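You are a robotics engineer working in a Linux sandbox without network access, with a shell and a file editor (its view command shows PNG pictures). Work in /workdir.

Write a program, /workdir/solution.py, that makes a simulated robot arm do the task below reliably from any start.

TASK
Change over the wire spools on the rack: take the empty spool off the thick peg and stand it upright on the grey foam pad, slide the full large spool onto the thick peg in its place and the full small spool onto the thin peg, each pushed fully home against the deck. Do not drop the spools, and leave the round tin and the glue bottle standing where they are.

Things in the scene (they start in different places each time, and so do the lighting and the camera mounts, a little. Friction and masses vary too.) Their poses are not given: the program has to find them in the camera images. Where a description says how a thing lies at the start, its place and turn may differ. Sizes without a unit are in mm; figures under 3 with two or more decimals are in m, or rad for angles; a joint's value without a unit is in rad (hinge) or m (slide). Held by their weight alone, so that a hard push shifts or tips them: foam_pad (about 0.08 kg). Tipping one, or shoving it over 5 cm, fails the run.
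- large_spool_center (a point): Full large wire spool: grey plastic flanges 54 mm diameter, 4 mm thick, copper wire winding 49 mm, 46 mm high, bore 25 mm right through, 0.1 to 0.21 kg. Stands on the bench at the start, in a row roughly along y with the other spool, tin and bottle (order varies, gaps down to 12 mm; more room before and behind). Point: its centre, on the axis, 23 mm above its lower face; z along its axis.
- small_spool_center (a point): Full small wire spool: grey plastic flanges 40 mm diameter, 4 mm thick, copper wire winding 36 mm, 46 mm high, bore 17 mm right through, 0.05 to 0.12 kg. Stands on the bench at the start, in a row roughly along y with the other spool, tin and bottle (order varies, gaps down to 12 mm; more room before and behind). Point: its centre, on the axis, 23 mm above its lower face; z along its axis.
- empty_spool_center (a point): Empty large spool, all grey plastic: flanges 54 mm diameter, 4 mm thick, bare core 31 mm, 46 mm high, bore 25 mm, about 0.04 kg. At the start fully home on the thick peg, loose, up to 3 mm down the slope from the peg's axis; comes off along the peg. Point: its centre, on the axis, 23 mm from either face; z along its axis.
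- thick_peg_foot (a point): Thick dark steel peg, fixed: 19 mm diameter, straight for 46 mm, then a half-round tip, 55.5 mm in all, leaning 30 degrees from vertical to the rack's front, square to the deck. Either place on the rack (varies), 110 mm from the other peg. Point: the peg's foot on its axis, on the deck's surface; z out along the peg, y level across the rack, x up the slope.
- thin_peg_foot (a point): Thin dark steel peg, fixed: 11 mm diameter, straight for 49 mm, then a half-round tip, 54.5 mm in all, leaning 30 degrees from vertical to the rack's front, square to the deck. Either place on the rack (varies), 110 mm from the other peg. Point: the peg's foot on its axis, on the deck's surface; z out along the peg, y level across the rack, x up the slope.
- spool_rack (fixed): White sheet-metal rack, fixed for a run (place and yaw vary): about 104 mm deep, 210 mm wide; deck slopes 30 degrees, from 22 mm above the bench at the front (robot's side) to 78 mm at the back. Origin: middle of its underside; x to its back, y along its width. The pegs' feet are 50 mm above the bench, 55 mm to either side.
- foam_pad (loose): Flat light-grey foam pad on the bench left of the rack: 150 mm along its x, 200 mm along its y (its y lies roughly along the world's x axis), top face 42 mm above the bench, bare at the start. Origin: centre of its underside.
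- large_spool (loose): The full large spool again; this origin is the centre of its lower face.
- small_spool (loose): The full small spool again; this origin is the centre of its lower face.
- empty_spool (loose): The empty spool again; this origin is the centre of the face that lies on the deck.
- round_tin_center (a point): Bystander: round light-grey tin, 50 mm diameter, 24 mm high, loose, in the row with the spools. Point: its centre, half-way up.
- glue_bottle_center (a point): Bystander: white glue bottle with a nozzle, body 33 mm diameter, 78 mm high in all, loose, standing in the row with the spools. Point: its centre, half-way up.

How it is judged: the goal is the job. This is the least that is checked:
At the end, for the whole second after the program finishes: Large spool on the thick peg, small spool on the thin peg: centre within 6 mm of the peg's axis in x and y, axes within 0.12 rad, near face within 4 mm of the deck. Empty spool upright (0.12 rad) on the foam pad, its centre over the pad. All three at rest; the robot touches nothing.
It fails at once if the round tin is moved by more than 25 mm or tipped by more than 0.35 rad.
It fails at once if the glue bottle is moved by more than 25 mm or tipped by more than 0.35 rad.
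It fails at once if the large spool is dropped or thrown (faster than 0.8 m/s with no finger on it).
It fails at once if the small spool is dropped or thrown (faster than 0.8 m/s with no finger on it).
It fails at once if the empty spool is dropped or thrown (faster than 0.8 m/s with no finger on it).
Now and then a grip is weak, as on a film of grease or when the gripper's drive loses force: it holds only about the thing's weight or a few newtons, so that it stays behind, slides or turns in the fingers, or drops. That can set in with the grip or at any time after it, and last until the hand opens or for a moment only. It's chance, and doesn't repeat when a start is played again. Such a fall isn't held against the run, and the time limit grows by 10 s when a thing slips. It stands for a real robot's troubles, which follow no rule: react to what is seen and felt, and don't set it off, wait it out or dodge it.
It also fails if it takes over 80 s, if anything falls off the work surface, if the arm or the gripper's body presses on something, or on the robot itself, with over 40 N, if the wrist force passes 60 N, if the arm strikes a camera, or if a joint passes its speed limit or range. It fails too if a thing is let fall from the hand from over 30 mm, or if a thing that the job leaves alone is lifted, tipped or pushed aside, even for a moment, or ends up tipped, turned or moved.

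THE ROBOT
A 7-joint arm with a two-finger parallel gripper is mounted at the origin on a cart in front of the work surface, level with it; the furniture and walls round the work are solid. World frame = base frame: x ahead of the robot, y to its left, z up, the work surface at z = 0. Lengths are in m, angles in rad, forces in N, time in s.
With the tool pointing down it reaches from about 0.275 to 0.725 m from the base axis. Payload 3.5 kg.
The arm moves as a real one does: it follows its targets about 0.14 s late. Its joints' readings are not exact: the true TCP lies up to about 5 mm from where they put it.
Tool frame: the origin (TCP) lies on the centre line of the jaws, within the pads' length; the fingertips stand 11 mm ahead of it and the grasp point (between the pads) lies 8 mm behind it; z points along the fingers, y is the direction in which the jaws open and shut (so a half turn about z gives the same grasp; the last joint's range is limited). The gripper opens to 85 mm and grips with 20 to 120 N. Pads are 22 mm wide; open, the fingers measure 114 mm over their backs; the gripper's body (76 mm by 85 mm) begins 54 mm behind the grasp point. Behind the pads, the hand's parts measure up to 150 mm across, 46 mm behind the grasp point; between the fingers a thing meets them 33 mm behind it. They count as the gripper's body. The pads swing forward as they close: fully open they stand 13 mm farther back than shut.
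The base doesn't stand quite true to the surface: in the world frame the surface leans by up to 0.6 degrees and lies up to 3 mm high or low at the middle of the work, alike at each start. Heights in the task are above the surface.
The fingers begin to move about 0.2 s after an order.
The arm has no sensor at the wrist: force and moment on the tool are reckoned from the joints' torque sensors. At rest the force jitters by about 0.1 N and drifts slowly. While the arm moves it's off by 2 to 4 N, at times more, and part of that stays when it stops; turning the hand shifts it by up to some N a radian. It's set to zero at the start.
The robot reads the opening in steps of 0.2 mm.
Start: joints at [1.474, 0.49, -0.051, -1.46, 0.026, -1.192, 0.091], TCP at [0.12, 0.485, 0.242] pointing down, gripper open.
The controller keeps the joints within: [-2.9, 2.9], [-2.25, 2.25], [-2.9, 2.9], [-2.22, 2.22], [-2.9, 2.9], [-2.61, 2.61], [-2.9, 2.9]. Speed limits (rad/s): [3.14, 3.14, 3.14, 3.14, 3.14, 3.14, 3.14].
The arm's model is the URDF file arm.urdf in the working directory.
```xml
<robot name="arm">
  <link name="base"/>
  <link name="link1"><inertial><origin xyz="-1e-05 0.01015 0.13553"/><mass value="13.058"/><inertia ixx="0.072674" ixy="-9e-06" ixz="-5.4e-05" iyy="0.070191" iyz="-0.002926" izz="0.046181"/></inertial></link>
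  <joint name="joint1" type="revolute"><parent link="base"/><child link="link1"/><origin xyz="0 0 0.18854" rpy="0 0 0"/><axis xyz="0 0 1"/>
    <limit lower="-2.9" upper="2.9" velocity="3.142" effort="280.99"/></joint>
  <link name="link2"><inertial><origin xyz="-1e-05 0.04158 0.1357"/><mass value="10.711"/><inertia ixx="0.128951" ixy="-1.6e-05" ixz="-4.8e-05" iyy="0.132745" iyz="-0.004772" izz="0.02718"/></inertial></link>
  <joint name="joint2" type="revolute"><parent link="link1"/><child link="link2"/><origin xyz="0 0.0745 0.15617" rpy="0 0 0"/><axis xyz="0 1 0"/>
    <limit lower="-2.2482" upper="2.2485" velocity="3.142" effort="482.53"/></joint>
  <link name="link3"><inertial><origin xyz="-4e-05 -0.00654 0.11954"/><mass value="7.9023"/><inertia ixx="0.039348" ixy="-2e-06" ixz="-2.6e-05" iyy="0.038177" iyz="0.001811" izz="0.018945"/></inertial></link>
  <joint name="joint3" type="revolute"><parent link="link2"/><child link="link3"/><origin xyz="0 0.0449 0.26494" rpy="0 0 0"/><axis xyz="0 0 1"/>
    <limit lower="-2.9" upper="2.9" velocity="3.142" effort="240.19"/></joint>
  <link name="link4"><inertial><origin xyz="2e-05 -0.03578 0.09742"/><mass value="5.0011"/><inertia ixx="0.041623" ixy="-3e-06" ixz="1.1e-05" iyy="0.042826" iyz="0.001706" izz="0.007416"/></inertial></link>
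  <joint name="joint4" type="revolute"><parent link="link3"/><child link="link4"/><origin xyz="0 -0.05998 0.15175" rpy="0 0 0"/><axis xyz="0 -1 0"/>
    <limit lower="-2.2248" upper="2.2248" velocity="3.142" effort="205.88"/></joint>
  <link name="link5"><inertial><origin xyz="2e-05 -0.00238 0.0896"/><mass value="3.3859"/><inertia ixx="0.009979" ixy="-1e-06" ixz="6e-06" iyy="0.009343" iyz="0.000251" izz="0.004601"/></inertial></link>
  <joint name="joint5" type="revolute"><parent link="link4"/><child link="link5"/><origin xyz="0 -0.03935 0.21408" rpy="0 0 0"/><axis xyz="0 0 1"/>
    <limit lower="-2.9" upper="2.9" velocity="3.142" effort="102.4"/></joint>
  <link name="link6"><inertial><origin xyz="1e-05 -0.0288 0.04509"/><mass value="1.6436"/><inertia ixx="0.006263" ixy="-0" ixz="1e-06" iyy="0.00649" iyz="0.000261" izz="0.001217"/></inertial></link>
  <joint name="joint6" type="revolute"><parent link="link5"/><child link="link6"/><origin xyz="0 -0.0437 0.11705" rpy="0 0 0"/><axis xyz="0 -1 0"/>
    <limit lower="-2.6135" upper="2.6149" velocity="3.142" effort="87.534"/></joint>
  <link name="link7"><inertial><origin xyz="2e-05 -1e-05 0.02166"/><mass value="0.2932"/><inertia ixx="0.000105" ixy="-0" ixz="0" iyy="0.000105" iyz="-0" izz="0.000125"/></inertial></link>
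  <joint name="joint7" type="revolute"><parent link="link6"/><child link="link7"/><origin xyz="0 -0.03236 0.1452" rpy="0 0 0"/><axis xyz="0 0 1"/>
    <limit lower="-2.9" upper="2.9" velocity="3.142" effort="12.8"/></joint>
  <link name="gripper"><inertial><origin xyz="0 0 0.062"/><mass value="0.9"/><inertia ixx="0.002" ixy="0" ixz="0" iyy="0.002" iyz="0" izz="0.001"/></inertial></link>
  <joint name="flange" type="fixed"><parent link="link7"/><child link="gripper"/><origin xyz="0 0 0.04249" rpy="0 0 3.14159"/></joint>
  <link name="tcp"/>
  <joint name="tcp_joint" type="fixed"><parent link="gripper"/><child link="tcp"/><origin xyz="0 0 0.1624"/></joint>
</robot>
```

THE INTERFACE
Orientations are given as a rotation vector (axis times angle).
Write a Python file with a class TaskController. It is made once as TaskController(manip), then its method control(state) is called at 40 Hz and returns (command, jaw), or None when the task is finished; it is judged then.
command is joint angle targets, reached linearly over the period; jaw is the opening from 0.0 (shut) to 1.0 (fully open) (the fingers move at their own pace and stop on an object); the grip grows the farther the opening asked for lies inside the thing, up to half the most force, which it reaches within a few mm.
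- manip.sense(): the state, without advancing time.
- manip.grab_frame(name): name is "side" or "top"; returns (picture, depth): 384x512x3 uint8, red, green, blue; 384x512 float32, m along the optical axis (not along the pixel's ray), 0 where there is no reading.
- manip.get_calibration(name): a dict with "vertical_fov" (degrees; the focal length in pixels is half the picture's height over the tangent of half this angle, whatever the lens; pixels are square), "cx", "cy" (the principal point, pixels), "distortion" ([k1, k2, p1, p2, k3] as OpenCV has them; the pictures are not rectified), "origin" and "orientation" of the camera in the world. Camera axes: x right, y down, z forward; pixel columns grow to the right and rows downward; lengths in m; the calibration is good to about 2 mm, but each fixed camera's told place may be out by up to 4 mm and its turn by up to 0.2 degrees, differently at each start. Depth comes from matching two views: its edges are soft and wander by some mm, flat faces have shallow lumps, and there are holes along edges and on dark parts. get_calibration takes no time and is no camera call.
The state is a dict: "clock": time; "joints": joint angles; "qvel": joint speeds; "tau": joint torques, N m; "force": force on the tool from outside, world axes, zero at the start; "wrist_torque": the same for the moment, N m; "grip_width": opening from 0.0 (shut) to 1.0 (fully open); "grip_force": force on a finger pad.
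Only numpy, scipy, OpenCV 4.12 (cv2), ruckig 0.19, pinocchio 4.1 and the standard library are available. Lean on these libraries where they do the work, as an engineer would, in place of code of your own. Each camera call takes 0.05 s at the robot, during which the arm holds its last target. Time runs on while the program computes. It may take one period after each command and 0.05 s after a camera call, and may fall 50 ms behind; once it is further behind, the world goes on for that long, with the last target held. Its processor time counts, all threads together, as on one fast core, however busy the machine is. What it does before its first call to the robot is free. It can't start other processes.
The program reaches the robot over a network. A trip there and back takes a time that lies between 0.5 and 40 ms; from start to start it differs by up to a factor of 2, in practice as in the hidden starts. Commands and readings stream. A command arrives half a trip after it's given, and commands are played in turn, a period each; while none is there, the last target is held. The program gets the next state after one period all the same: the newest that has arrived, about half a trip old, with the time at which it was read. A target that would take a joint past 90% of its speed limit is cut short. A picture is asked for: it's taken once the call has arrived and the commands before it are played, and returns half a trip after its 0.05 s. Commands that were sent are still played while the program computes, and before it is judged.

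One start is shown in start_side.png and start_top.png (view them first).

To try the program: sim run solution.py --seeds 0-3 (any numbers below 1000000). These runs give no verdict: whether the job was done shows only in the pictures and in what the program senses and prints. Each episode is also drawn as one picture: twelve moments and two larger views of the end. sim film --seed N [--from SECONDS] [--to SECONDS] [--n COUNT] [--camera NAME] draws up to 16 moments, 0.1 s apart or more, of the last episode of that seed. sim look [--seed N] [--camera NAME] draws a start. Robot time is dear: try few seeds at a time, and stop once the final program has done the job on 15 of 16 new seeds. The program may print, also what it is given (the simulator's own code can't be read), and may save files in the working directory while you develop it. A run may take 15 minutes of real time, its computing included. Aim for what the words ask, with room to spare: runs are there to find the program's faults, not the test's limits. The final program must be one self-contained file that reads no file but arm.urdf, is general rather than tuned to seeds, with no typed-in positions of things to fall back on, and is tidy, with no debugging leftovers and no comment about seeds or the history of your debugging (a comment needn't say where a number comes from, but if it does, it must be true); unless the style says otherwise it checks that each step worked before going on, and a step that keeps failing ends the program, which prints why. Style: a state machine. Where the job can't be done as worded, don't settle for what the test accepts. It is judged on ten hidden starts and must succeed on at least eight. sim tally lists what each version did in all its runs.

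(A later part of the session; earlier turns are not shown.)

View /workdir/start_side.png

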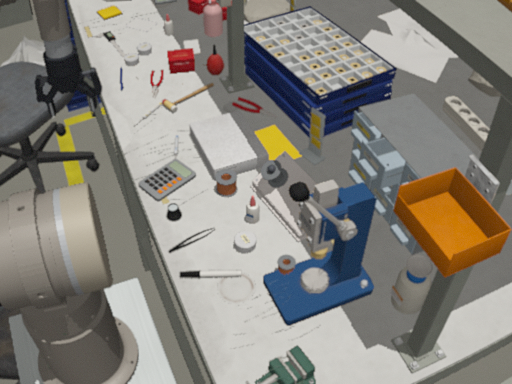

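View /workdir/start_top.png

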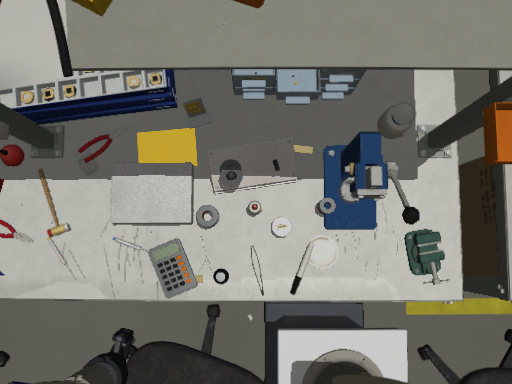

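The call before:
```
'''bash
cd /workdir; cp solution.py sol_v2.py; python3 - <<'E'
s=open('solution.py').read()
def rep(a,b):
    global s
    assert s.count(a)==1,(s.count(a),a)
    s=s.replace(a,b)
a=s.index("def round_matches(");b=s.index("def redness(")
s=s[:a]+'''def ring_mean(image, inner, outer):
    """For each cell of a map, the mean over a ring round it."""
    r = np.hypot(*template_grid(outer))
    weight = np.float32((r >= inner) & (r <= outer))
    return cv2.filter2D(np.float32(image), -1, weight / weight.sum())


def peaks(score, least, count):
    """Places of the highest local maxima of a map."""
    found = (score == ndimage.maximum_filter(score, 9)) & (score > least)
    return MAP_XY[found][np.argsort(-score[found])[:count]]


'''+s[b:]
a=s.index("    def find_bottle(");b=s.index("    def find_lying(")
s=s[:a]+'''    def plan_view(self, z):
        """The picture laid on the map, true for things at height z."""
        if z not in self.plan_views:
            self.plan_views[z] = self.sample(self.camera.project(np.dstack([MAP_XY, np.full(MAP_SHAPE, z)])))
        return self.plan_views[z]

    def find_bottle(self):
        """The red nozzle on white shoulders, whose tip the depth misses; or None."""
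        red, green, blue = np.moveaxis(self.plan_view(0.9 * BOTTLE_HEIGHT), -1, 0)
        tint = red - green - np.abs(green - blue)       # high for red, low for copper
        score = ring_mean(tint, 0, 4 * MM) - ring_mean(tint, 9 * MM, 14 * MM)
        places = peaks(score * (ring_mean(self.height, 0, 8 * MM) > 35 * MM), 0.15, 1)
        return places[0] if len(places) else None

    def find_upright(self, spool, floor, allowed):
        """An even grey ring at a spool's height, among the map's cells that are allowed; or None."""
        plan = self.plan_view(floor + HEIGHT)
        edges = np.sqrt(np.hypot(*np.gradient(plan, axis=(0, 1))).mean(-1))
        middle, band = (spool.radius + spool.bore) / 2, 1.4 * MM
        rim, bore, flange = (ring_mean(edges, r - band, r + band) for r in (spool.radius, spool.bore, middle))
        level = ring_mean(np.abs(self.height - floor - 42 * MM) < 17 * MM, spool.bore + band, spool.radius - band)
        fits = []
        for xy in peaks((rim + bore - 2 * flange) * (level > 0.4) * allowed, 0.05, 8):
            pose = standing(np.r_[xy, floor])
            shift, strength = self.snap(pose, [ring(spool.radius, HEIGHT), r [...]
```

View /workdir/v1.png

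```text
1.4636219030000035 128 
 [ 0.129  0.001 -0.826  0.003 20.968 -6.248] 
 [[ 0.148  0.001 -0.269  0.009 28.214  0.895]
 [ 0.21   0.002  0.353  0.029 33.983 12.489]
 [ 0.314  0.003  0.546  0.088 38.473 27.485]] 
 [ 0.462  0.005  0.841  0.115 42.602 29.61 ]
d0 [ 0.309 -0.212] [ 0.099  0.014  0.565  0.183 55.961 15.327]
d0 [0.75  0.203] [ 0.121  0.033  0.34   0.05  70.648 -3.336]
d0 [0.768 0.229] [ 0.077  0.013 -0.015  0.143 41.075  0.501]
d0 [0.768 0.215] [ 0.079  0.011 -0.019  0.14  41.382  0.057]
d0 [0.546 0.182] [ 0.085  0.004  0.008  0.157 53.131 -3.986]
d0 [0.734 0.215] [ 0.102  0.015 -0.416  0.052 45.964  4.087]
d0 [ 0.358 -0.188] [ 0.104  0.007 -0.046  0.278 62.559 -7.147]
d1 [ 0.308 -0.219] [ 0.09   0.014  0.338  0.142 50.503 -2.955]
d1 [0.633 0.215] [ 0.086  0.003 -0.004  0.102 54.131 -4.549]
d1 [ 0.312 -0.211] [ 0.14   0.023  0.152  0.217 57.7   -6.117]
d1 [0.745 0.229] [ 0.105  0.013 -0.428  0.076 44.95   2.137]
d1 [ 0.476 -0.079] [  0.111   0.018  -0.338   0.117 118.477  35.19 ]
d1 [0.743 0.211] [ 0.11   0.04  -0.403  0.076 55.337  9.689]
d2 [0.773 0.221] [ 0.085  0.049  0.075  0.094 41.268  1.148]
d2 [ 0.306 -0.219] [ 0.08   0.007  0.264  0.114 50.548  4.208]
d2 [0.773 0.21 ] [ 0.086  0.049 -0.005  0.095 39.281 -2.44 ]
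d2 [ 0.566 -0.111] [ 0.077  0.006 -0.109  0.102 58.266  9.638]
d2 [0.645 0.204] [ 0.072  0.003 -0.001  0.083 56.115 -3.425]
d2 [ 0.582 -0.109] [ 0.072  0.002 -0.093  0.072 36.142 -4.566]
d2 [ 0.31 -0.21] [ 0.125  0.03   0.102  0.222 55.802 -4.99 ]
d3 [ 0.306 -0.222] [ 0.093  0.02   0.278  0.129 54.423  6.63 ]
d3 [0.746 0.026] [ 0.133  0.029 -0.291  0.109 55.361 -1.154]
d3 [0.739 0.227] [ 0.096  0.012 -0.596  0.11  47.912 -2.184]
d3 [ 0.506 -0.12 ] [ 0.146  0.015  0.422  0.081 70.271 17.148]
d3 [ 0.307 -0.214] [ 0.147  0.036  0.057  0.209 58.964  0.477]
d3 [0.738 0.208] [ 0.088  0.017 -0.556  0.11  46.377 -1.585]
d4 [ 0.308 -0.219] [ 0.075  0.012  0.514  0.109 35.793 -8.619]
d4 [ 0.505 -0.095] [  0.082   0.009  -0.08    0.042 120.     29.838]
d4 [ 0.309 -0.211] [  0.11    0.013   0.101   0.142  48.125 -10.874]
d4 [0.77  0.206] [ 0.121  0.04  -0.007  0.125 41.304 -4.686]
d4 [0.741 0.227] [ 0.083  0.031 -0.299  0.136 41.304  1.209]
d4 [0.759 0.196] [ 0.115  0.008  0.07   0.106 33.866 -0.263]
d5 [ 0.304 -0.217] [ 0.095  0.016  0.418  0.166 42.27  -3.564]
d5 [0.55  0.054] [ 0.134  0.012 -0.325  0.084 29.894 -5.882]
d5 [ 0.433 -0.172] [ 0.196  0.025  0.766  0.029 25.187  1.797]
d5 [ 0.563 -0.105] [ 0.081  0.004  0.219  0.083 27.628 -8.347]
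d5 [ 0.307 -0.209] [ 0.145  0.043  0.131  0.247 51.37  -7.15 ]
d6 [ 0.492 -0.099] [  0.12    0.008  -0.192   0.025 120.     53.69 ]
d6 [ 0.378 -0.194] [ 0.13   0.009  0.055  0.284 53.152  2.28 ]
d6 [ 0.3   -0.217] [ 0.096  0.009  0.541  0.178 44.473 -3.827]
d6 [0.764 0.224] [ 0.084  0.017 -0.236  0.13  50.846  1.667]
d6 [0.591 0.192] [ 0.096  0.002 -0.002  0.105 56.446 -6.955]
d6 [ 0.492 -0.105] [ 0.123  0.016 -0.193  0.019 34.917 -0.033]
d6 [0.734 0.211] [ 0.099  0.015 -0.223  0.17  49.441 -0.447]
d6 [0.734 0.228] [ 0.113  0.017 -0.228  0.171 49.942  1.37 ]
d6 [ 0.502 -0.117] [ 0.158  0.017  0.302  0.1   35.555  0.637]
d7 [ 0.42  -0.166] [0.26  0.028 0.879 0.037 7.529 4.069]
d7 [ 0.315 -0.217] [ 0.099  0.012  0.619  0.199 56.959  6.891]
d7 [0.487 0.006] [ 0.095  0.004 -0.119  0.333 88.967 -3.31 ]
d7 [0.632 0.22 ] [ 0.106  0.018  0.152  0.084 56.017 -4.93 ]
d7 [0.738 0.211] [ 0.103  0.023 -0.618  0.148 39.714 -1.851]
d7 [ 0.472 -0.059] [ 0.114  0.006 -0.266  0.052 79.552 36.05 ]
d7 [ 0.416 -0.184] [ 0.184  0.028  0.773  0.041 36.286  0.143]
d7 [ 0.469 -0.084] [ 0.115  0.041 -0.161  0.049 48.839  2.621]
d8 [ 0.312 -0.217] [ 0.093  0.026  0.589  0.164 52.923  4.071]
d8 [ 0.418 -0.163] [ 0.209  0.022  0.544  0.1   23.86  17.672]
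d8 [ 0.503 -0.096] [  0.118   0.013  -0.353   0.109 120.      0.   ]
d8 [0.625 0.212] [ 0.089  0.003  0.002  0.119 54.896 -3.128]
d8 [ 0.413 -0.169] [ 0.162  0.009  0.754  0.076 28.356  6.127]
d8 [ 0.473 -0.091] [ 0.094  0.008 -0.024  0.111 42.164 21.683]
d8 [ 0.5   -0.105] [ 0.105  0.017 -0.186  0.111 45.984 -6.629]
d8 [ 0.338 -0.206] [ 0.084  0.012  0.031  0.254 61.087 -4.154]
d9 [ 0.514 -0.098] [  0.099   0.016   0.005   0.054 120.     25.68 ]
d9 [0.589 0.096] [ 0.096  0.003  0.     0.079 52.89  -8.387]
d9 [ 0.313 -0.21 ] [ 0.143  0.032  0.136  0.232 58.218  3.868]
d9 [ 0.404 -0.183] [ 0.121  0.022 -0.508  0.075 26.54  17.489]
d10 [ 0.304 -0.215] [ 0.089  0.022  0.501  0.23  50.024  4.531]
d10 [ 0.501 -0.101] [ 0.117  0.01  -0.267  0.033 87.596 17.182]
d10 [0.576 0.177] [  0.106   0.004   0.005   0.16   50.635 -11.266]
d10 [ 0.474 -0.096] [ 0.108  0.006  0.045  0.033 55.118  0.301]
d10 [0.781 0.176] [ 0.168  0.048  0.694  0.135 36.607  0.   ]
d10 [ 0.5   -0.107] [ 0.129  0.024 -0.166  0.042 46.35   0.495]
d10 [0.778 0.01 ] [ 0.129  0.026  0.108  0.136 50.292  0.   ]
d10 [0.758 0.008] [ 0.099  0.007 -0.512  0.211 50.292  0.236]
d11 [0.762 0.19 ] [ 0.123  0.008 -0.254  0.098 30.992  3.35 ]
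d11 [0.592 0.108] [ 0.086  0.003 -0.003  0.098 56.311 -4.762]
d11 [ 0.355 -0.193] [ 0.091  0.01  -0.013  0.282 62.584 -0.276]
d11 [ 0.29  -0.201] [  0.144   0.017  -0.125   0.092  46.816 -11.691]
d11 [0.778 0.177] [ 0.14   0.024  0.517  0.085 30.798  0.611]
d11 [0.761 0.203] [  0.104   0.031  -0.203   0.1   119.462  26.302]
d12 [ 0.501 -0.093] [  0.122   0.008  -0.276   0.054 120.     23.564]
d12 [ 0.311 -0.216] [ 0.1    0.017  0.624  0.201 61.484 12.711]
d12 [0.465 0.116] [ 0.103  0.004  0.082  0.026 21.967 -7.87 ]
d12 [ 0.43  -0.169] [ 0.205  0.025  0.543  0.028 30.056 -3.764]
d12 [ 0.472 -0.088] [ 0.111  0.011 -0.05   0.046 44.288 18.047]
d12 [ 0.307 -0.208] [ 0.146  0.024  0.087  0.239 59.922  2.895]
d12 [ 0.508 -0.113] [ 0.158  0.022  0.391  0.079 41.455 -0.66 ]
d12 [ 0.5   -0.102] [ 0.115  0.026 -0.184  0.048 46.708  5.253]
d13 [ 0.314 -0.218] [ 0.083  0.018  0.602  0.162 60.288 12.117]
d13 [ 0.5   -0.096] [ 0.094  0.006 -0.274  0.052 82.748 -2.299]
d13 [0.574 0.285] [  0.079   0.003   0.011   0.071  56.638 -11.367]
d13 [0.739 0.21 ] [ 0.083  0.016 -0.47   0.107 44.663  0.533]
d13 [ 0.337 -0.199] [ 0.082  0.008 -0.001  0.216 67.845  1.073]
d14 [ 0.502 -0.093] [  0.115   0.008  -0.344   0.122 120.     39.719]
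d14 [ 0.31  -0.214] [ 0.092  0.014  0.464  0.179 59.643 10.306]
d14 [0.624 0.152] [ 0.117  0.004  0.     0.105 53.58  -6.663]
d14 [ 0.501 -0.1  ] [ 0.118  0.026 -0.218  0.103 44.534  0.001]
d14 [ 0.511 -0.112] [ 0.172  0.016  0.49   0.123 35.943 -8.591]
d14 [ 0.36 -0.19] [ 0.11   0.008 -0.064  0.275 67.568  0.39 ]
d15 [0.586 0.034] [ 0.072  0.005  0.052  0.079 32.035  0.192]
d15 [ 0.75  -0.003] [ 0.13   0.031  0.017  0.124 58.064 19.637]
d15 [0.764 0.022] [  0.116   0.019  -0.046   0.107 117.747  30.172]
d15 [0.561 0.095] [ 0.086  0.002  0.005  0.013 53.74  -6.423]
d15 [ 0.567 -0.101] [ 0.078  0.005  0.113  0.075 34.921 -3.538]
d15 [ 0.501 -0.101] [ 0.1    0.012 -0.111  0.037 41.413 -0.025]
d15 [ 0.308 -0.207] [ 0.114  0.021  0.138  0.157 54.921 -6.774]
d15 [0.759 0.014] [ 0.096  0.004 -0.394  0.142 50.422 -4.391]
d16 [ 0.309 -0.22 ] [ 0.095  0.018  0.528  0.221 56.283  7.67 ]
d16 [0.585 0.031] [ 0.084  0.003  0.115  0.233 20.949 -5.473]
d16 [0.597 0.237] [ 0.118  0.004  0.002  0.102 56.085 -4.372]
d16 [ 0.307 -0.212] [ 0.14   0.025  0.195  0.246 55.204 -4.119]
d16 [0.735 0.207] [ 0.1    0.028 -0.495  0.163 38.868  2.443]
d16 [0.754 0.192] [ 0.166  0.01   0.363  0.136 29.959  4.451]
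d17 [ 0.308 -0.212] [ 0.085  0.009  0.513  0.169 51.552  3.204]
d17 [ 0.37  -0.194] [  0.164   0.022   0.449   0.256  58.197 -11.376]
d17 [0.621 0.126] [ 0.108  0.003  0.001  0.099 54.098 -5.217]
d17 [ 0.308 -0.204] [ 0.144  0.02   0.026  0.201 56.905 -6.29 ]
d17 [ 0.505 -0.098] [ 0.106  0.035 -0.187  0.11  44.985  0.   ]
d17 [ 0.365 -0.2  ] [ 0.083  0.005  0.056  0.277 60.65  -2.036]
d18 [ 0.381 -0.2  ] [ 0.095  0.005  0.12   0.178 43.72   1.706]
d18 [ 0.307 -0.218] [ 0.084  0.01   0.44   0.172 60.703  4.45 ]
d18 [ 0.498 -0.102] [ 0.092  0.009 -0.061  0.083 61.906 -0.162]
d18 [0.61  0.094] [ 0.076  0.003  0.013  0.173 52.843 -5.064]
d18 [0.775 0.01 ] [  0.082   0.004  -0.006   0.126 101.515  59.022]
d18 [0.738 0.23 ] [ 0.095  0.021 -0.384  0.151 46.931  0.   ]
d18 [ 0.303 -0.209] [ 0.125  0.027  0.109  0.161 57.05  -8.239]
d19 [ 0.308 -0.214] [ 0.089  0.008  0.464  0.176 53.706 13.236]
d19 [ 0.553 -0.115] [ 0.088  0.009  0.039  0.083 28.952 -7.657]
d19 [ 0.511 -0.11 ] [ 0.164  0.028  0.472  0.106 53.481  2.456]
d19 [ 0.567 -0.099] [ 0.078  0.007  0.053  0.111 28.704 -0.147]
d19 [0.637 0.124] [ 0.124  0.027  0.043  0.092 54.407 -6.824]
d19 [ 0.504 -0.098] [ 0.116  0.027 -0.171  0.081 53.158  1.514]
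d20 [ 0.313 -0.216] [ 0.104  0.015  0.592  0.184 57.485  9.027]
d20 [0.764 0.021] [ 0.103  0.048  0.091  0.134 61.651  0.921]
d20 [0.621 0.087] [ 0.072  0.002 -0.001  0.058 56.434 -8.286]
d20 [0.743 0.214] [ 0.103  0.016 -0.368  0.15  41.397 -6.616]
d20 [ 0.364 -0.191] [ 0.109  0.006 -0.036  0.313 62.038 -3.905]
d21 [ 0.496 -0.105] [ 0.087  0.007 -0.309  0.094 79.295 21.783]
d21 [ 0.367 -0.206] [ 0.111  0.017  0.406  0.149 60.052 -9.328]
d21 [0.388 0.293] [ 0.095  0.003 -0.114  0.053 25.093  0.042]
d21 [ 0.359 -0.199] [ 0.072  0.007 -0.064  0.182 65.875 -0.986]
d21 [ 0.505 -0.123] [ 0.128  0.014  0.432  0.086 40.848  2.307]
d22 [ 0.384 -0.197] [ 0.117  0.007  0.206  0.222 51.192 15.963]
d22 [ 0.304 -0.219] [ 0.099  0.016  0.526  0.187 48.194 -4.642]
d22 [ 0.497 -0.098] [ 0.118  0.007 -0.249  0.036 81.442 -1.611]
d22 [0.757 0.199] [ 0.097  0.044  0.222  0.14  35.767 -1.351]
d22 [0.591 0.167] [  0.112   0.006   0.03    0.093  50.444 -10.994]
d22 [0.763 0.204] [ 0.097  0.004 -0.188  0.146 37.757 -1.932]
d22 [0.763 0.226] [ 0.091  0.008 -0.156  0.145 41.326  0.301]
d22 [ 0.468 -0.095] [ 0.105  0.005 -0.029  0.038 37.15   1.111]
d22 [ 0.762 -0.025] [ 0.118  0.026  0.347  0.132 38.453 -1.609]
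d23 [ 0.312 -0.217] [ 0.097  0.013  0.578  0.175 56.153  0.32 ]
d23 [ 0.765 -0.018] [ 0.107  0.039  0.368  0.044 60.692  0.205]
d23 [0.627 0.232] [ 0.086  0.003  0.007  0.151 55.798 -2.764]
d23 [ 0.309 -0.209] [ 0.144  0.03   0.193  0.205 55.215 -9.456]
d23 [ 0.337 -0.208] [ 0.082  0.01   0.079  0.243 62.781 -5.541]
d23 [ 0.363 -0.205] [ 0.074  0.007  0.086  0.262 64.573 -7.651]
d23 [ 0.36  -0.194] [ 0.084  0.009 -0.008  0.257 67.815 -5.018]
100 [ 0.304 -0.225] [ 0.073  0.017  0.453  0.117 50.22   3.802]
100 [0.453 0.086] [ 0.151  0.003  0.361  0.056 33.722  9.215]
100 [0.588 0.142] [ 0.076  0.002  0.004  0.122 55.322 -4.925]
100 [0.431 0.268] [ 0.078  0.004 -0.183  0.097 23.828 -2.415]
100 [ 0.417 -0.181] [ 0.071  0.002  0.61   0.089 20.831 -1.712]
101 [ 0.314 -0.219] [ 0.1    0.02   0.721  0.201 58.474  4.08 ]
101 [ 0.37  -0.199] [ 0.17   0.022  0.499  0.278 59.205 -1.226]
101 [ 0.552 -0.122] [ 0.092  0.01  -0.037  0.07  30.262 -0.41 ]
101 [0.56  0.147] [ 0.077  0.007 -0.004  0.102 43.866  3.906]
101 [0.568 0.229] [ 0.152  0.004 -0.001  0.103 51.978 -9.085]
101 [0.758 0.238] [ 0.174  0.014  0.337  0.133 43.134 -0.662]
101 [ 0.362 -0.195] [ 0.109  0.007 -0.048  0.299 63.334  9.863]
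101 [ 0.311 -0.21 ] [ 0.146  0.029  0.239  0.233 56.852 -4.829]
102 [ 0.316 -0.215] [ 0.083  0.009  0.5    0.15  56.919  7.533]
102 [ 0.767 -0.013] [ 0.077  0.049  0.085  0.083 57.779 -6.743]
102 [ 0.505 -0.095] [ 0.09   0.01  -0.14   0.071 82.146 26.347]
102 [0.475 0.137] [ 0.166  0.002  0.343  0.017 35.027 11.855]
102 [ 0.498 -0.087] [  0.106   0.011  -0.481   0.073 120.     19.592]
102 [0.743 0.213] [ 0.094  0.019 -0.518  0.113 38.224 -4.649]
103 [ 0.569 -0.1  ] [ 0.091  0.005 -0.184  0.062 31.97   0.696]
103 [ 0.312 -0.212] [ 0.091  0.015  0.573  0.211 59.684  5.79 ]
103 [0.62  0.123] [ 0.133  0.008  0.017  0.078 56.326 -4.593]
103 [0.741 0.219] [ 0.1    0.021 -0.234  0.136 37.345  1.811]
103 [ 0.564 -0.096] [ 0.083  0.006  0.248  0.093 32.5   -0.014]
103 [0.741 0.237] [ 0.096  0.017 -0.251  0.138 38.042 -0.03 ]
103 [ 0.309 -0.204] [ 0.145  0.033  0.11   0.238 58.203 -6.442]
103 [ 0.27  -0.201] [ 0.081  0.003  0.004  0.024 12.553 -0.451]
104 [ 0.308 -0.219] [ 0.097  0.017  0.568  0.195 58.88  13.424]
104 [ 0.545 -0.12 ] [ 0.083  0.005  0.004  0.058 43.616  2.539]
104 [ 0.505 -0.115] [ 0.118  0.009  0.388  0.078 38.393  0.286]
104 [ 0.397 -0.189] [ 0.095  0.005 -0.774  0.054 16.509  2.444]
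104 [ 0.537 -0.115] [ 0.129  0.02  -0.174  0.087 43.87  -1.64 ]
105 [ 0.421 -0.168] [ 0.219  0.029  0.66   0.038 25.169  1.987]
105 [ 0.433 -0.173] [ 0.195  0.022  0.766  0.033 32.348  4.045]
105 [0.608 0.225] [ 0.104  0.004  0.014  0.068 54.47  -0.303]
105 [ 0.31  -0.205] [ 0.149  0.039  0.126  0.248 58.118  1.051]
106 [ 0.505 -0.1  ] [  0.095   0.008  -0.274   0.085 120.     30.712]
106 [ 0.303 -0.222] [ 0.084  0.015  0.408  0.175 55.772  8.402]
106 [ 0.553 -0.124] [ 0.081  0.007  0.013  0.061 51.757  2.23 ]
106 [ 0.531 -0.124] [ 0.109  0.018  0.202  0.084 51.599  1.217]
106 [0.538 0.117] [ 0.083  0.004  0.01   0.083 55.518 -9.453]
106 [ 0.51  -0.119] [ 0.144  0.007  0.48   0.086 28.722 -0.063]
106 [ 0.304 -0.214] [ 0.132  0.023 -0.002  0.225 56.436 -2.4  ]
106 [ 0.359 -0.206] [ 0.078  0.004 -0.042  0.296 64.964 -1.572]
107 [0.775 0.205] [  0.118   0.049  -0.051   0.167 118.908  -1.055]
107 [0.576 0.206] [ 0.102  0.003  0.008  0.075 52.529 -5.752]
107 [ 0.31  -0.214] [ 0.139  0.022  0.212  0.241 60.988  3.555]
107 [ 0.297 -0.204] [  0.164   0.028  -0.262   0.04   48.094 -11.53 ]
107 [ 0.363 -0.196] [ 0.097  0.007 -0.019  0.314 62.946 -5.33 ]
108 [ 0.312 -0.221] [ 0.094  0.015  0.58   0.201 58.548  4.71 ]
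108 [0.585 0.031] [ 0.078  0.01   0.001  0.083 29.111 -2.511]
108 [ 0.509 -0.12 ] [ 0.131  0.023  0.367  0.076 43.839  3.286]
108 [0.621 0.164] [ 0.077  0.003  0.007  0.052 53.028 -5.244]
108 [ 0.309 -0.212] [ 0.145  0.045  0.147  0.25  56.457 -8.976]
108 [ 0.306 -0.228] [ 0.104  0.019 -0.178  0.056 39.502  1.004]
109 [ 0.501 -0.11 ] [ 0.12   0.006 -0.341  0.053 86.354  5.313]
109 [ 0.31  -0.227] [ 0.104  0.014  0.574  0.211 59.428  0.209]
109 [ 0.432 -0.189] [ 0.184  0.019  0.902  0.045 32.976  6.736]
109 [ 0.418 -0.183] [ 0.203  0.025  0.695  0.043 12.519 -2.367]
109 [0.485 0.033] [ 0.169  0.009  0.052  0.266 31.166 -3.746]
109 [ 0.564 -0.118] [ 0.083  0.007  0.199  0.085 27.534  0.   ]
109 [0.623 0.118] [ 0.108  0.012  0.413  0.054 55.145 -2.787]
109 [ 0.36  -0.215] [ 0.084  0.004  0.019  0.304 58.039 -5.099]
109 [ 0.51 -0.13] [ 0.158  0.015  0.49   0.078 54.844  2.136]
109 [ 0.331 -0.209] [ 0.109  0.011 -0.015  0.283 68.042 -2.367]
110 [ 0.298 -0.221] [ 0.089  0.02   0.48   0.191 44.998 -3.222]
110 [ 0.499 -0.1  ] [  0.084   0.007  -0.079   0.119 120.     17.675]
110 [0.765 0.212] [ 0.134  0.033 -0.275  0.074 29.348 -2.488]
110 [ 0.765 -0.02 ] [  0.129   0.03    0.416   0.072 100.236  11.123]
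110 [0.574 0.175] [ 0.084  0.002 -0.001  0.108 53.542 -3.922]
110 [ 0.301 -0.214] [ 0.152  0.037  0.135  0.22  54.184 -4.405]
110 [ 0.296 -0.227] [ 0.112  0.013 -0.178  0.109 37.917  0.217]
110 [ 0.467 -0.059] [  0.092   0.005   0.001   0.126 120.     -0.   ]
111 [ 0.305 -0.22 ] [ 0.083  0.008  0.576  0.171 47.251  2.462]
111 [ 0.496 -0.1  ] [  0.094   0.008  -0.193   0.168 120.      8.937]
111 [0.587 0.029] [ 0.085  0.012  0.543  0.392 22.604 -5.232]
111 [0.566 0.101] [ 0.087  0.003  0.005  0.148 53.75  -0.246]
111 [ 0.493 -0.107] [ 0.11   0.026 -0.098  0.152 34.457 -8.972]
111 [ 0.307 -0.21 ] [ 0.127  0.028  0.105  0.202 53.362 -5.411]
112 [ 0.312 -0.215] [ 0.101  0.026  0.49   0.179 55.63  10.449]
112 [ 0.432 -0.171] [  0.188   0.027   0.423   0.081  44.358 -11.484]
112 [0.462 0.124] [ 0.109  0.005  0.447  0.087 22.36  -8.836]
112 [ 0.308 -0.206] [ 0.143  0.035  0.041  0.22  53.289 -7.313]
112 [ 0.565 -0.102] [ 0.078  0.006  0.139  0.123 58.375  2.25 ]
112 [ 0.51  -0.114] [ 0.135  0.014  0.355  0.116 35.612 -1.595]
112 [0.619 0.119] [ 0.105  0.016  0.194  0.092 53.446 -7.807]
112 [ 0.5   -0.087] [  0.127   0.011  -0.03    0.106 120.      0.   ]
112 [ 0.502 -0.102] [ 0.106  0.03  -0.174  0.095 43.943  0.015]
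113 [ 0.388 -0.197] [  0.095   0.006   0.048   0.181  52.46  -10.474]
113 [0.746 0.147] [  0.133   0.006   0.469   0.112 117.47   41.324]
113 [ 0.312 -0.21 ] [  0.119   0.018   0.109   0.167  49.398 -11.23 ]
113 [ 0.54  -0.093] [  0.142   0.003   0.422   0.342 120.      6.84 ]
113 [ 0.564 -0.107] [ 0.072  0.004  0.176  0.111 37.988 -7.524]
113 [ 0.473 -0.094] [ 0.101  0.006 -0.023  0.043 50.779 12.565]
113 [0.745 0.213] [ 0.093  0.017 -0.234  0.137 32.572 -2.99 ]
113 [0.602 0.239] [ 0.094  0.01   0.118  0.023 54.825 -7.213]
114 [ 0.306 -0.217] [ 0.092  0.024  0.597  0.222 55.799  3.533]
114 [0.596 0.206] [ 0.104  0.004  0.011  0.099 54.307 -7.673]
114 [0.748 0.236] [ 0.149  0.022  0.185  0.128 27.733  3.088]
114 [0.738 0.225] [ 0.098  0.017 -0.493  0.156 42.337  1.114]
115 [ 0.31  -0.219] [ 0.099  0.014  0.548  0.212 58.3    8.936]
115 [ 0.501 -0.097] [  0.116   0.014  -0.215   0.02  120.      0.   ]
115 [ 0.426 -0.173] [ 0.183  0.019  0.452  0.016 23.273 -9.74 ]
115 [0.592 0.227] [ 0.094  0.003  0.002  0.062 54.096 -2.203]
115 [ 0.305 -0.21 ] [ 0.152  0.027  0.072  0.24  52.432 -6.984]
115 [ 0.469 -0.081] [ 0.109  0.016 -0.333  0.021 57.005 14.934]
115 [ 0.358 -0.195] [ 0.101  0.006 -0.019  0.318 62.178 -0.44 ]
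116 [ 0.303 -0.215] [ 0.071  0.007  0.395  0.098 51.351  6.845]
116 [ 0.425 -0.169] [ 0.072  0.003  0.553  0.012 26.762 -1.176]
116 [ 0.419 -0.049] [ 0.078  0.005  0.376  0.336 34.871  6.969]
116 [ 0.42  -0.163] [ 0.155  0.004  0.773  0.013 16.618 10.727]
116 [0.736 0.229] [ 0.09   0.008 -0.228  0.143 42.948  1.794]
116 [0.736 0.212] [ 0.092  0.01  -0.217  0.143 42.948  0.   ]
116 [0.579 0.032] [ 0.103  0.003  0.123  0.386 21.784 -1.794]
116 [ 0.306 -0.207] [ 0.108  0.019  0.142  0.136 54.165 -2.034]
116 [0.551 0.257] [ 0.093  0.019  0.047  0.132 54.418 -8.44 ]
117 [0.586 0.034] [ 0.091  0.008  0.731  0.374 21.797 -5.04 ]
117 [ 0.302 -0.218] [ 0.089  0.01   0.336  0.148 38.166 -2.704]
117 [ 0.42  -0.165] [ 0.208  0.026  0.586  0.053 40.651 -7.429]
117 [ 0.364 -0.199] [  0.16    0.023   0.49    0.282  64.874 -10.551]
117 [0.601 0.214] [ 0.119  0.018  0.008  0.061 52.516 -5.16 ]
117 [ 0.5   -0.111] [ 0.168  0.02   0.498  0.086 67.747 32.297]
117 [ 0.305 -0.21 ] [ 0.132  0.02   0.102  0.229 50.898 -1.786]
118 [0.416 0.061] [ 0.107  0.009  0.378  0.049 26.866 -1.463]
118 [ 0.497 -0.096] [  0.103   0.007  -0.277   0.054 120.      8.826]
118 [0.742 0.146] [  0.084   0.005   0.045   0.123 120.     29.235]
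118 [0.634 0.206] [ 0.131  0.004 -0.002  0.093 55.417 -2.797]
118 [ 0.504 -0.114] [ 0.151  0.019  0.451  0.09  35.642  1.95 ]
118 [ 0.292 -0.201] [ 0.163  0.04  -0.196  0.066 44.584 -9.912]
118 [0.759 0.455] [  0.29    0.042  -0.405   0.045 120.      0.   ]
119 [0.589 0.035] [ 0.073  0.005  0.081  0.144 26.188 -3.   ]
119 [ 0.313 -0.214] [ 0.094  0.02   0.587  0.207 55.765  1.845]
119 [ 0.504 -0.094] [  0.107   0.01   -0.316   0.038 120.     47.256]
119 [0.456 0.03 ] [ 0.155  0.008 -0.057  0.317 31.054 -5.455]
119 [ 0.476 -0.089] [  0.118   0.004  -0.056   0.032  36.297 -10.673]
119 [0.589 0.097] [ 0.09   0.004  0.003  0.047 52.477 -7.124]
119 [ 0.296 -0.199] [  0.166   0.035  -0.205   0.051  43.913 -11.171]
119 [ 0.501 -0.099] [ 0.111  0.026 -0.201  0.038 44.387 -0.003]
120 [ 0.56  -0.115] [ 0.081  0.006  0.024  0.046 31.17   7.373]
120 [ 0.498 -0.104] [  0.121   0.006  -0.217   0.038 120.     32.568]
120 [ 0.311 -0.224] [ 0.093  0.029  0.631  0.215 53.312  3.186]
120 [0.752 0.23 ] [ 0.133  0.025  0.454  0.135 42.733 -1.838]
120 [ 0.546 -0.127] [ 0.119  0.011 -0.253  0.047 27.423 -8.917]
120 [0.588 0.135] [ 0.115  0.005  0.013  0.061 54.397 -7.463]
120 [ 0.772 -0.018] [ 0.082  0.026  0.022  0.085 56.647  0.   ]
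120 [0.736 0.206] [ 0.107  0.015 -0.371  0.161 41.184  4.177]
121 [0.599 0.221] [ 0.091  0.004  0.011  0.082 56.786 -7.041]
121 [ 0.473 -0.063] [  0.085   0.005  -0.14    0.064 119.897  49.551]
121 [ 0.508 -0.124] [ 0.12   0.008  0.336  0.057 74.428 27.114]
121 [ 0.501 -0.113] [ 0.087  0.014 -0.18   0.043 45.245 -3.028]
121 [ 0.305 -0.213] [ 0.108  0.022  0.049  0.161 54.415 -3.185]
122 [0.562 0.058] [ 0.08   0.003 -0.438  0.07  32.777 -4.857]
122 [ 0.307 -0.217] [ 0.072  0.012  0.398  0.13  52.066  2.148]
122 [ 0.499 -0.099] [  0.095   0.009  -0.246   0.082 120.     50.079]
122 [0.569 0.095] [ 0.108  0.004 -0.004  0.069 53.685 -7.144]
122 [ 0.497 -0.107] [ 0.085  0.02  -0.154  0.083 39.863  6.242]
122 [0.568 0.066] [ 0.075  0.002 -0.442  0.069 44.075  2.61 ]
122 [0.779 0.25 ] [ 0.114  0.027  0.192  0.066 37.596  0.   ]
122 [ 0.303 -0.208] [  0.105   0.022   0.033   0.128  50.13  -10.601]
122 [ 0.506 -0.119] [ 0.112  0.012  0.331  0.097 33.812 -6.364]
123 [0.772 0.25 ] [ 0.129  0.03   0.01   0.071 41.867 -5.105]
123 [0.466 0.038] [ 0.079  0.006  0.199  0.445 33.852 -3.151]
123 [0.59 0.27] [ 0.109  0.013  0.03   0.125 54.792 -1.42 ]
123 [ 0.34  -0.195] [ 0.09   0.008 -0.007  0.246 71.539  2.545]
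124 [0.595 0.119] [ 0.079  0.003  0.006  0.072 52.227 -4.169]
124 [0.744 0.211] [ 0.107  0.022 -0.495  0.095 44.63  -3.276]
124 [ 0.366 -0.194] [ 0.108  0.008 -0.042  0.29  66.993  0.059]
124 [ 0.3   -0.201] [ 0.168  0.032 -0.282  0.096 50.357 -4.886]
125 [ 0.308 -0.219] [ 0.076  0.009  0.465  0.125 56.6    9.838]
125 [0.76  0.027] [ 0.089  0.024  0.007  0.158 96.936  5.293]
125 [0.739 0.146] [  0.106   0.005   0.206   0.107 120.      4.842]
125 [0.735 0.209] [ 0.097  0.022 -0.346  0.159 38.496 -5.362]
125 [0.762 0.231] [ 0.079  0.01  -0.099  0.16  36.777 -0.664]
125 [ 0.558 -0.102] [ 0.076  0.005  0.005  0.12  34.772  0.03 ]
125 [0.762 0.206] [ 0.081  0.01  -0.127  0.161 37.821 -1.196]
126 [0.776 0.222] [ 0.093  0.022 -0.091  0.118 38.439  3.563]
126 [0.778 0.209] [ 0.089  0.012 -0.063  0.116 43.252  0.014]
126 [0.432 0.229] [ 0.144  0.01   0.434  0.073 27.307  2.671]
126 [0.744 0.208] [ 0.11   0.009 -0.47   0.141 45.031 -1.067]
126 [ 0.363 -0.2  ] [ 0.101  0.009 -0.019  0.314 66.848  3.814]
126 [ 0.565 -0.113] [ 0.095  0.01   0.02   0.106 45.864 -3.149]
126 [0.611 0.098] [ 0.087  0.008  0.127  0.089 56.147 -4.426]
126 [0.744 0.226] [ 0.104  0.013 -0.471  0.142 41.358  5.235]
127 [ 0.306 -0.216] [ 0.08   0.015  0.36   0.126 47.484  1.963]
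127 [ 0.423 -0.169] [ 0.129  0.008  0.468  0.034 32.49  -7.122]
127 [ 0.413 -0.173] [ 0.125  0.005  0.285  0.035 33.583  0.803]
127 [ 0.309 -0.209] [ 0.118  0.017  0.179  0.188 56.396  0.436]
127 [ 0.36  -0.193] [ 0.076  0.007 -0.027  0.237 63.518 -8.015]
128 [ 0.43  -0.176] [ 0.192  0.024  0.889  0.042 23.585 -2.032]
128 [ 0.311 -0.22 ] [ 0.093  0.022  0.552  0.188 54.72   7.398]
128 [0.736 0.184] [ 0.095  0.018  0.034  0.108 33.802 -4.145]
128 [ 0.361 -0.195] [ 0.107  0.006 -0.041  0.296 67.932  1.682]
128 [ 0.306 -0.21 ] [  0.132   0.032   0.05    0.219  48.145 -11.581]
129 [ 0.428 -0.183] [ 0.17   0.024  0.565  0.072 31.883 -3.146]
129 [ 0.386 -0.2  ] [ 0.123  0.006  0.112  0.223 50.873 -3.364]
129 [ 0.304 -0.219] [ 0.093  0.044  0.452  0.162 51.296 -3.305]
129 [0.404 0.246] [ 0.128  0.004  0.026  0.069 23.243 -1.101]
129 [0.59  0.196] [ 0.089  0.002  0.     0.099 54.09  -6.377]
129 [ 0.416 -0.188] [ 0.145  0.015  0.869  0.075 36.628  3.578]
129 [0.772 0.428] [ 0.201  0.048  0.268  0.085 19.492 -2.562]
130 [0.59 0.18] [ 0.074  0.004  0.002  0.016 54.853 -2.632]
130 [ 0.314 -0.215] [ 0.085  0.016  0.595  0.224 56.243  1.911]
130 [ 0.502 -0.098] [  0.123   0.006  -0.284   0.059 120.      9.895]
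130 [0.591 0.175] [ 0.107  0.006  0.012  0.016 55.209 -6.175]
131 [ 0.311 -0.221] [ 0.096  0.017  0.51   0.218 54.136  6.295]
131 [ 0.508 -0.103] [  0.097   0.012  -0.038   0.037 119.994  70.21 ]
131 [0.526 0.174] [ 0.096  0.003 -0.002  0.104 53.386 -8.928]
131 [ 0.771 -0.027] [ 0.151  0.033  0.203  0.086 48.378 -4.794]
131 [ 0.475 -0.083] [  0.105   0.013  -0.089   0.068 119.655  68.272]
132 [ 0.39 -0.2 ] [ 0.133  0.008  0.126  0.216 41.245  4.948]
132 [ 0.308 -0.223] [ 0.084  0.008  0.31   0.158 43.89  -5.574]
132 [ 0.553 -0.129] [ 0.085  0.013  0.002  0.117 31.108  0.697]
132 [0.603 0.141] [ 0.117  0.005  0.009  0.136 55.195 -2.297]
132 [0.42  0.042] [ 0.162  0.008 -0.362  0.084 25.105 -1.063]
132 [ 0.564 -0.114] [ 0.071  0.007  0.107  0.147 33.666 -4.331]
133 [ 0.503 -0.097] [  0.122   0.006  -0.265   0.046 120.     22.263]
133 [ 0.315 -0.215] [ 0.091  0.011  0.614  0.217 61.104  4.068]
133 [0.582 0.037] [ 0.079  0.006  0.507  0.166 26.269 -0.549]
133 [0.587 0.044] [ 0.096  0.008  0.142  0.107 27.733  0.995]
133 [ 0.563 -0.105] [ 0.072  0.005  0.144  0.094 33.921  0.   ]
133 [ 0.362 -0.192] [ 0.102  0.007 -0.029  0.306 64.199 -2.34 ]
133 [ 0.309 -0.207] [ 0.136  0.021  0.107  0.236 57.881 -4.148]
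134 [ 0.425 -0.175] [ 0.201  0.022  0.704  0.097 28.28  -6.071]
134 [ 0.563 -0.113] [ 0.08   0.006 -0.095  0.147 28.113  2.58 ]
134 [0.536 0.043] [ 0.093  0.009  0.002  0.298 29.259 -1.058]
134 [ 0.547 -0.125] [  0.095   0.011  -0.089   0.122  32.996 -10.647]
134 [0.543 0.267] [ 0.117  0.003  0.002  0.081 56.378 -0.445]
134 [ 0.413 -0.18 ] [ 0.18   0.015  0.357  0.085 31.82  -8.195]
134 [ 0.506 -0.12 ] [ 0.156  0.017  0.453  0.158 38.956  5.229]
134 [ 0.558 -0.11 ] [ 0.089  0.005  0.095  0.164 43.92  18.465]
135 [ 0.306 -0.223] [ 0.085  0.015  0.543  0.181 53.65   2.974]
135 [ 0.432 -0.178] [ 0.174  0.023  0.35   0.163 17.468 -0.094]
135 [0.622 0.082] [ 0.116  0.003 -0.215  0.197 55.541  7.961]
135 [0.612 0.101] [ 0.092  0.004  0.007  0.196 54.477 -7.756]
135 [ 0.54  -0.094] [  0.139   0.009   0.543   0.343 120.     25.976]
135 [ 0.307 -0.214] [ 0.144  0.03   0.077  0.189 56.65  -5.517]
135 [ 0.472 -0.062] [  0.092   0.004   0.084   0.2   110.227  14.696]
135 [ 0.511 -0.12 ] [ 0.133  0.013  0.277  0.196 39.614  0.   ]
136 [0.592 0.037] [ 0.101  0.005  0.076  0.302 22.753 -3.302]
136 [ 0.312 -0.213] [ 0.097  0.014  0.613  0.185 51.103  6.27 ]
136 [0.586 0.218] [ 0.107  0.004  0.006  0.087 54.132 -5.097]
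136 [ 0.298 -0.196] [ 0.159  0.036 -0.244  0.063 38.643 -8.038]
136 [ 0.312 -0.205] [ 0.135  0.023  0.24   0.226 51.576 -5.52 ]
137 [ 0.307 -0.217] [ 0.096  0.01   0.578  0.232 57.15   8.581]
137 [ 0.498 -0.098] [ 0.113  0.007 -0.239  0.033 93.038 17.759]
137 [ 0.748 -0.005] [ 0.128  0.03  -0.127  0.156 48.218 13.313]
137 [ 0.415 -0.17 ] [ 0.192  0.023  0.561  0.036 26.634 -7.859]
137 [ 0.767 -0.018] [ 0.154  0.033  0.438  0.082 35.989 -1.403]
137 [0.775 0.011] [ 0.114  0.012  0.15   0.114 47.294  0.832]
137 [ 0.775 -0.011] [ 0.126  0.015 -0.055  0.124 35.989 -2.061]
137 [0.779 0.18 ] [  0.156   0.028   0.648   0.113 120.      0.   ]
137 [ 0.497 -0.105] [ 0.111  0.032 -0.202  0.046 47.757 -0.001]
137 [ 0.47  -0.093] [ 0.097  0.006 -0.026  0.03  32.308 -3.755]
138 [ 0.431 -0.183] [ 0.1    0.004  0.586  0.058 26.684  1.688]
138 [0.577 0.021] [ 0.094  0.005  0.136  0.392 27.337 -1.577]
138 [ 0.421 -0.183] [ 0.118  0.005  0.458  0.059 25.546 -0.135]
138 [0.583 0.025] [ 0.161  0.002  0.338  0.405 25.334 -3.102]
138 [ 0.427 -0.176] [ 0.218  0.002  0.979  0.051 21.239 15.138]
138 [0.607 0.197] [ 0.089  0.003 -0.001  0.058 55.263 -0.99 ]
138 [ 0.505 -0.126] [ 0.118  0.014  0.328  0.077 44.589 -0.957]
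138 [ 0.308 -0.216] [ 0.102  0.026  0.026  0.114 49.802 -9.297]
138 [ 0.296 -0.208] [ 0.103  0.021 -0.163  0.087 33.196 -5.275]
139 [ 0.313 -0.224] [ 0.094  0.031  0.645  0.18  55.538  6.103]
139 [ 0.42  -0.176] [ 0.235  0.022  0.871  0.055 26.443 -9.436]
139 [ 0.549 -0.122] [ 0.092  0.009  0.031  0.064 35.137  0.162]
139 [ 0.508 -0.119] [ 0.154  0.012  0.467  0.086 49.902  0.808]
139 [0.6   0.233] [ 0.097  0.003  0.002  0.06  52.669 -3.852]
139 [ 0.31  -0.215] [ 0.136  0.035  0.109  0.228 53.965 -6.675]
139 [0.741 0.225] [ 0.082  0.008 -0.145  0.097 33.243 -7.066]
139 [0.749 0.25 ] [ 0.115  0.012  0.55   0.061 33.188 -0.446]
```

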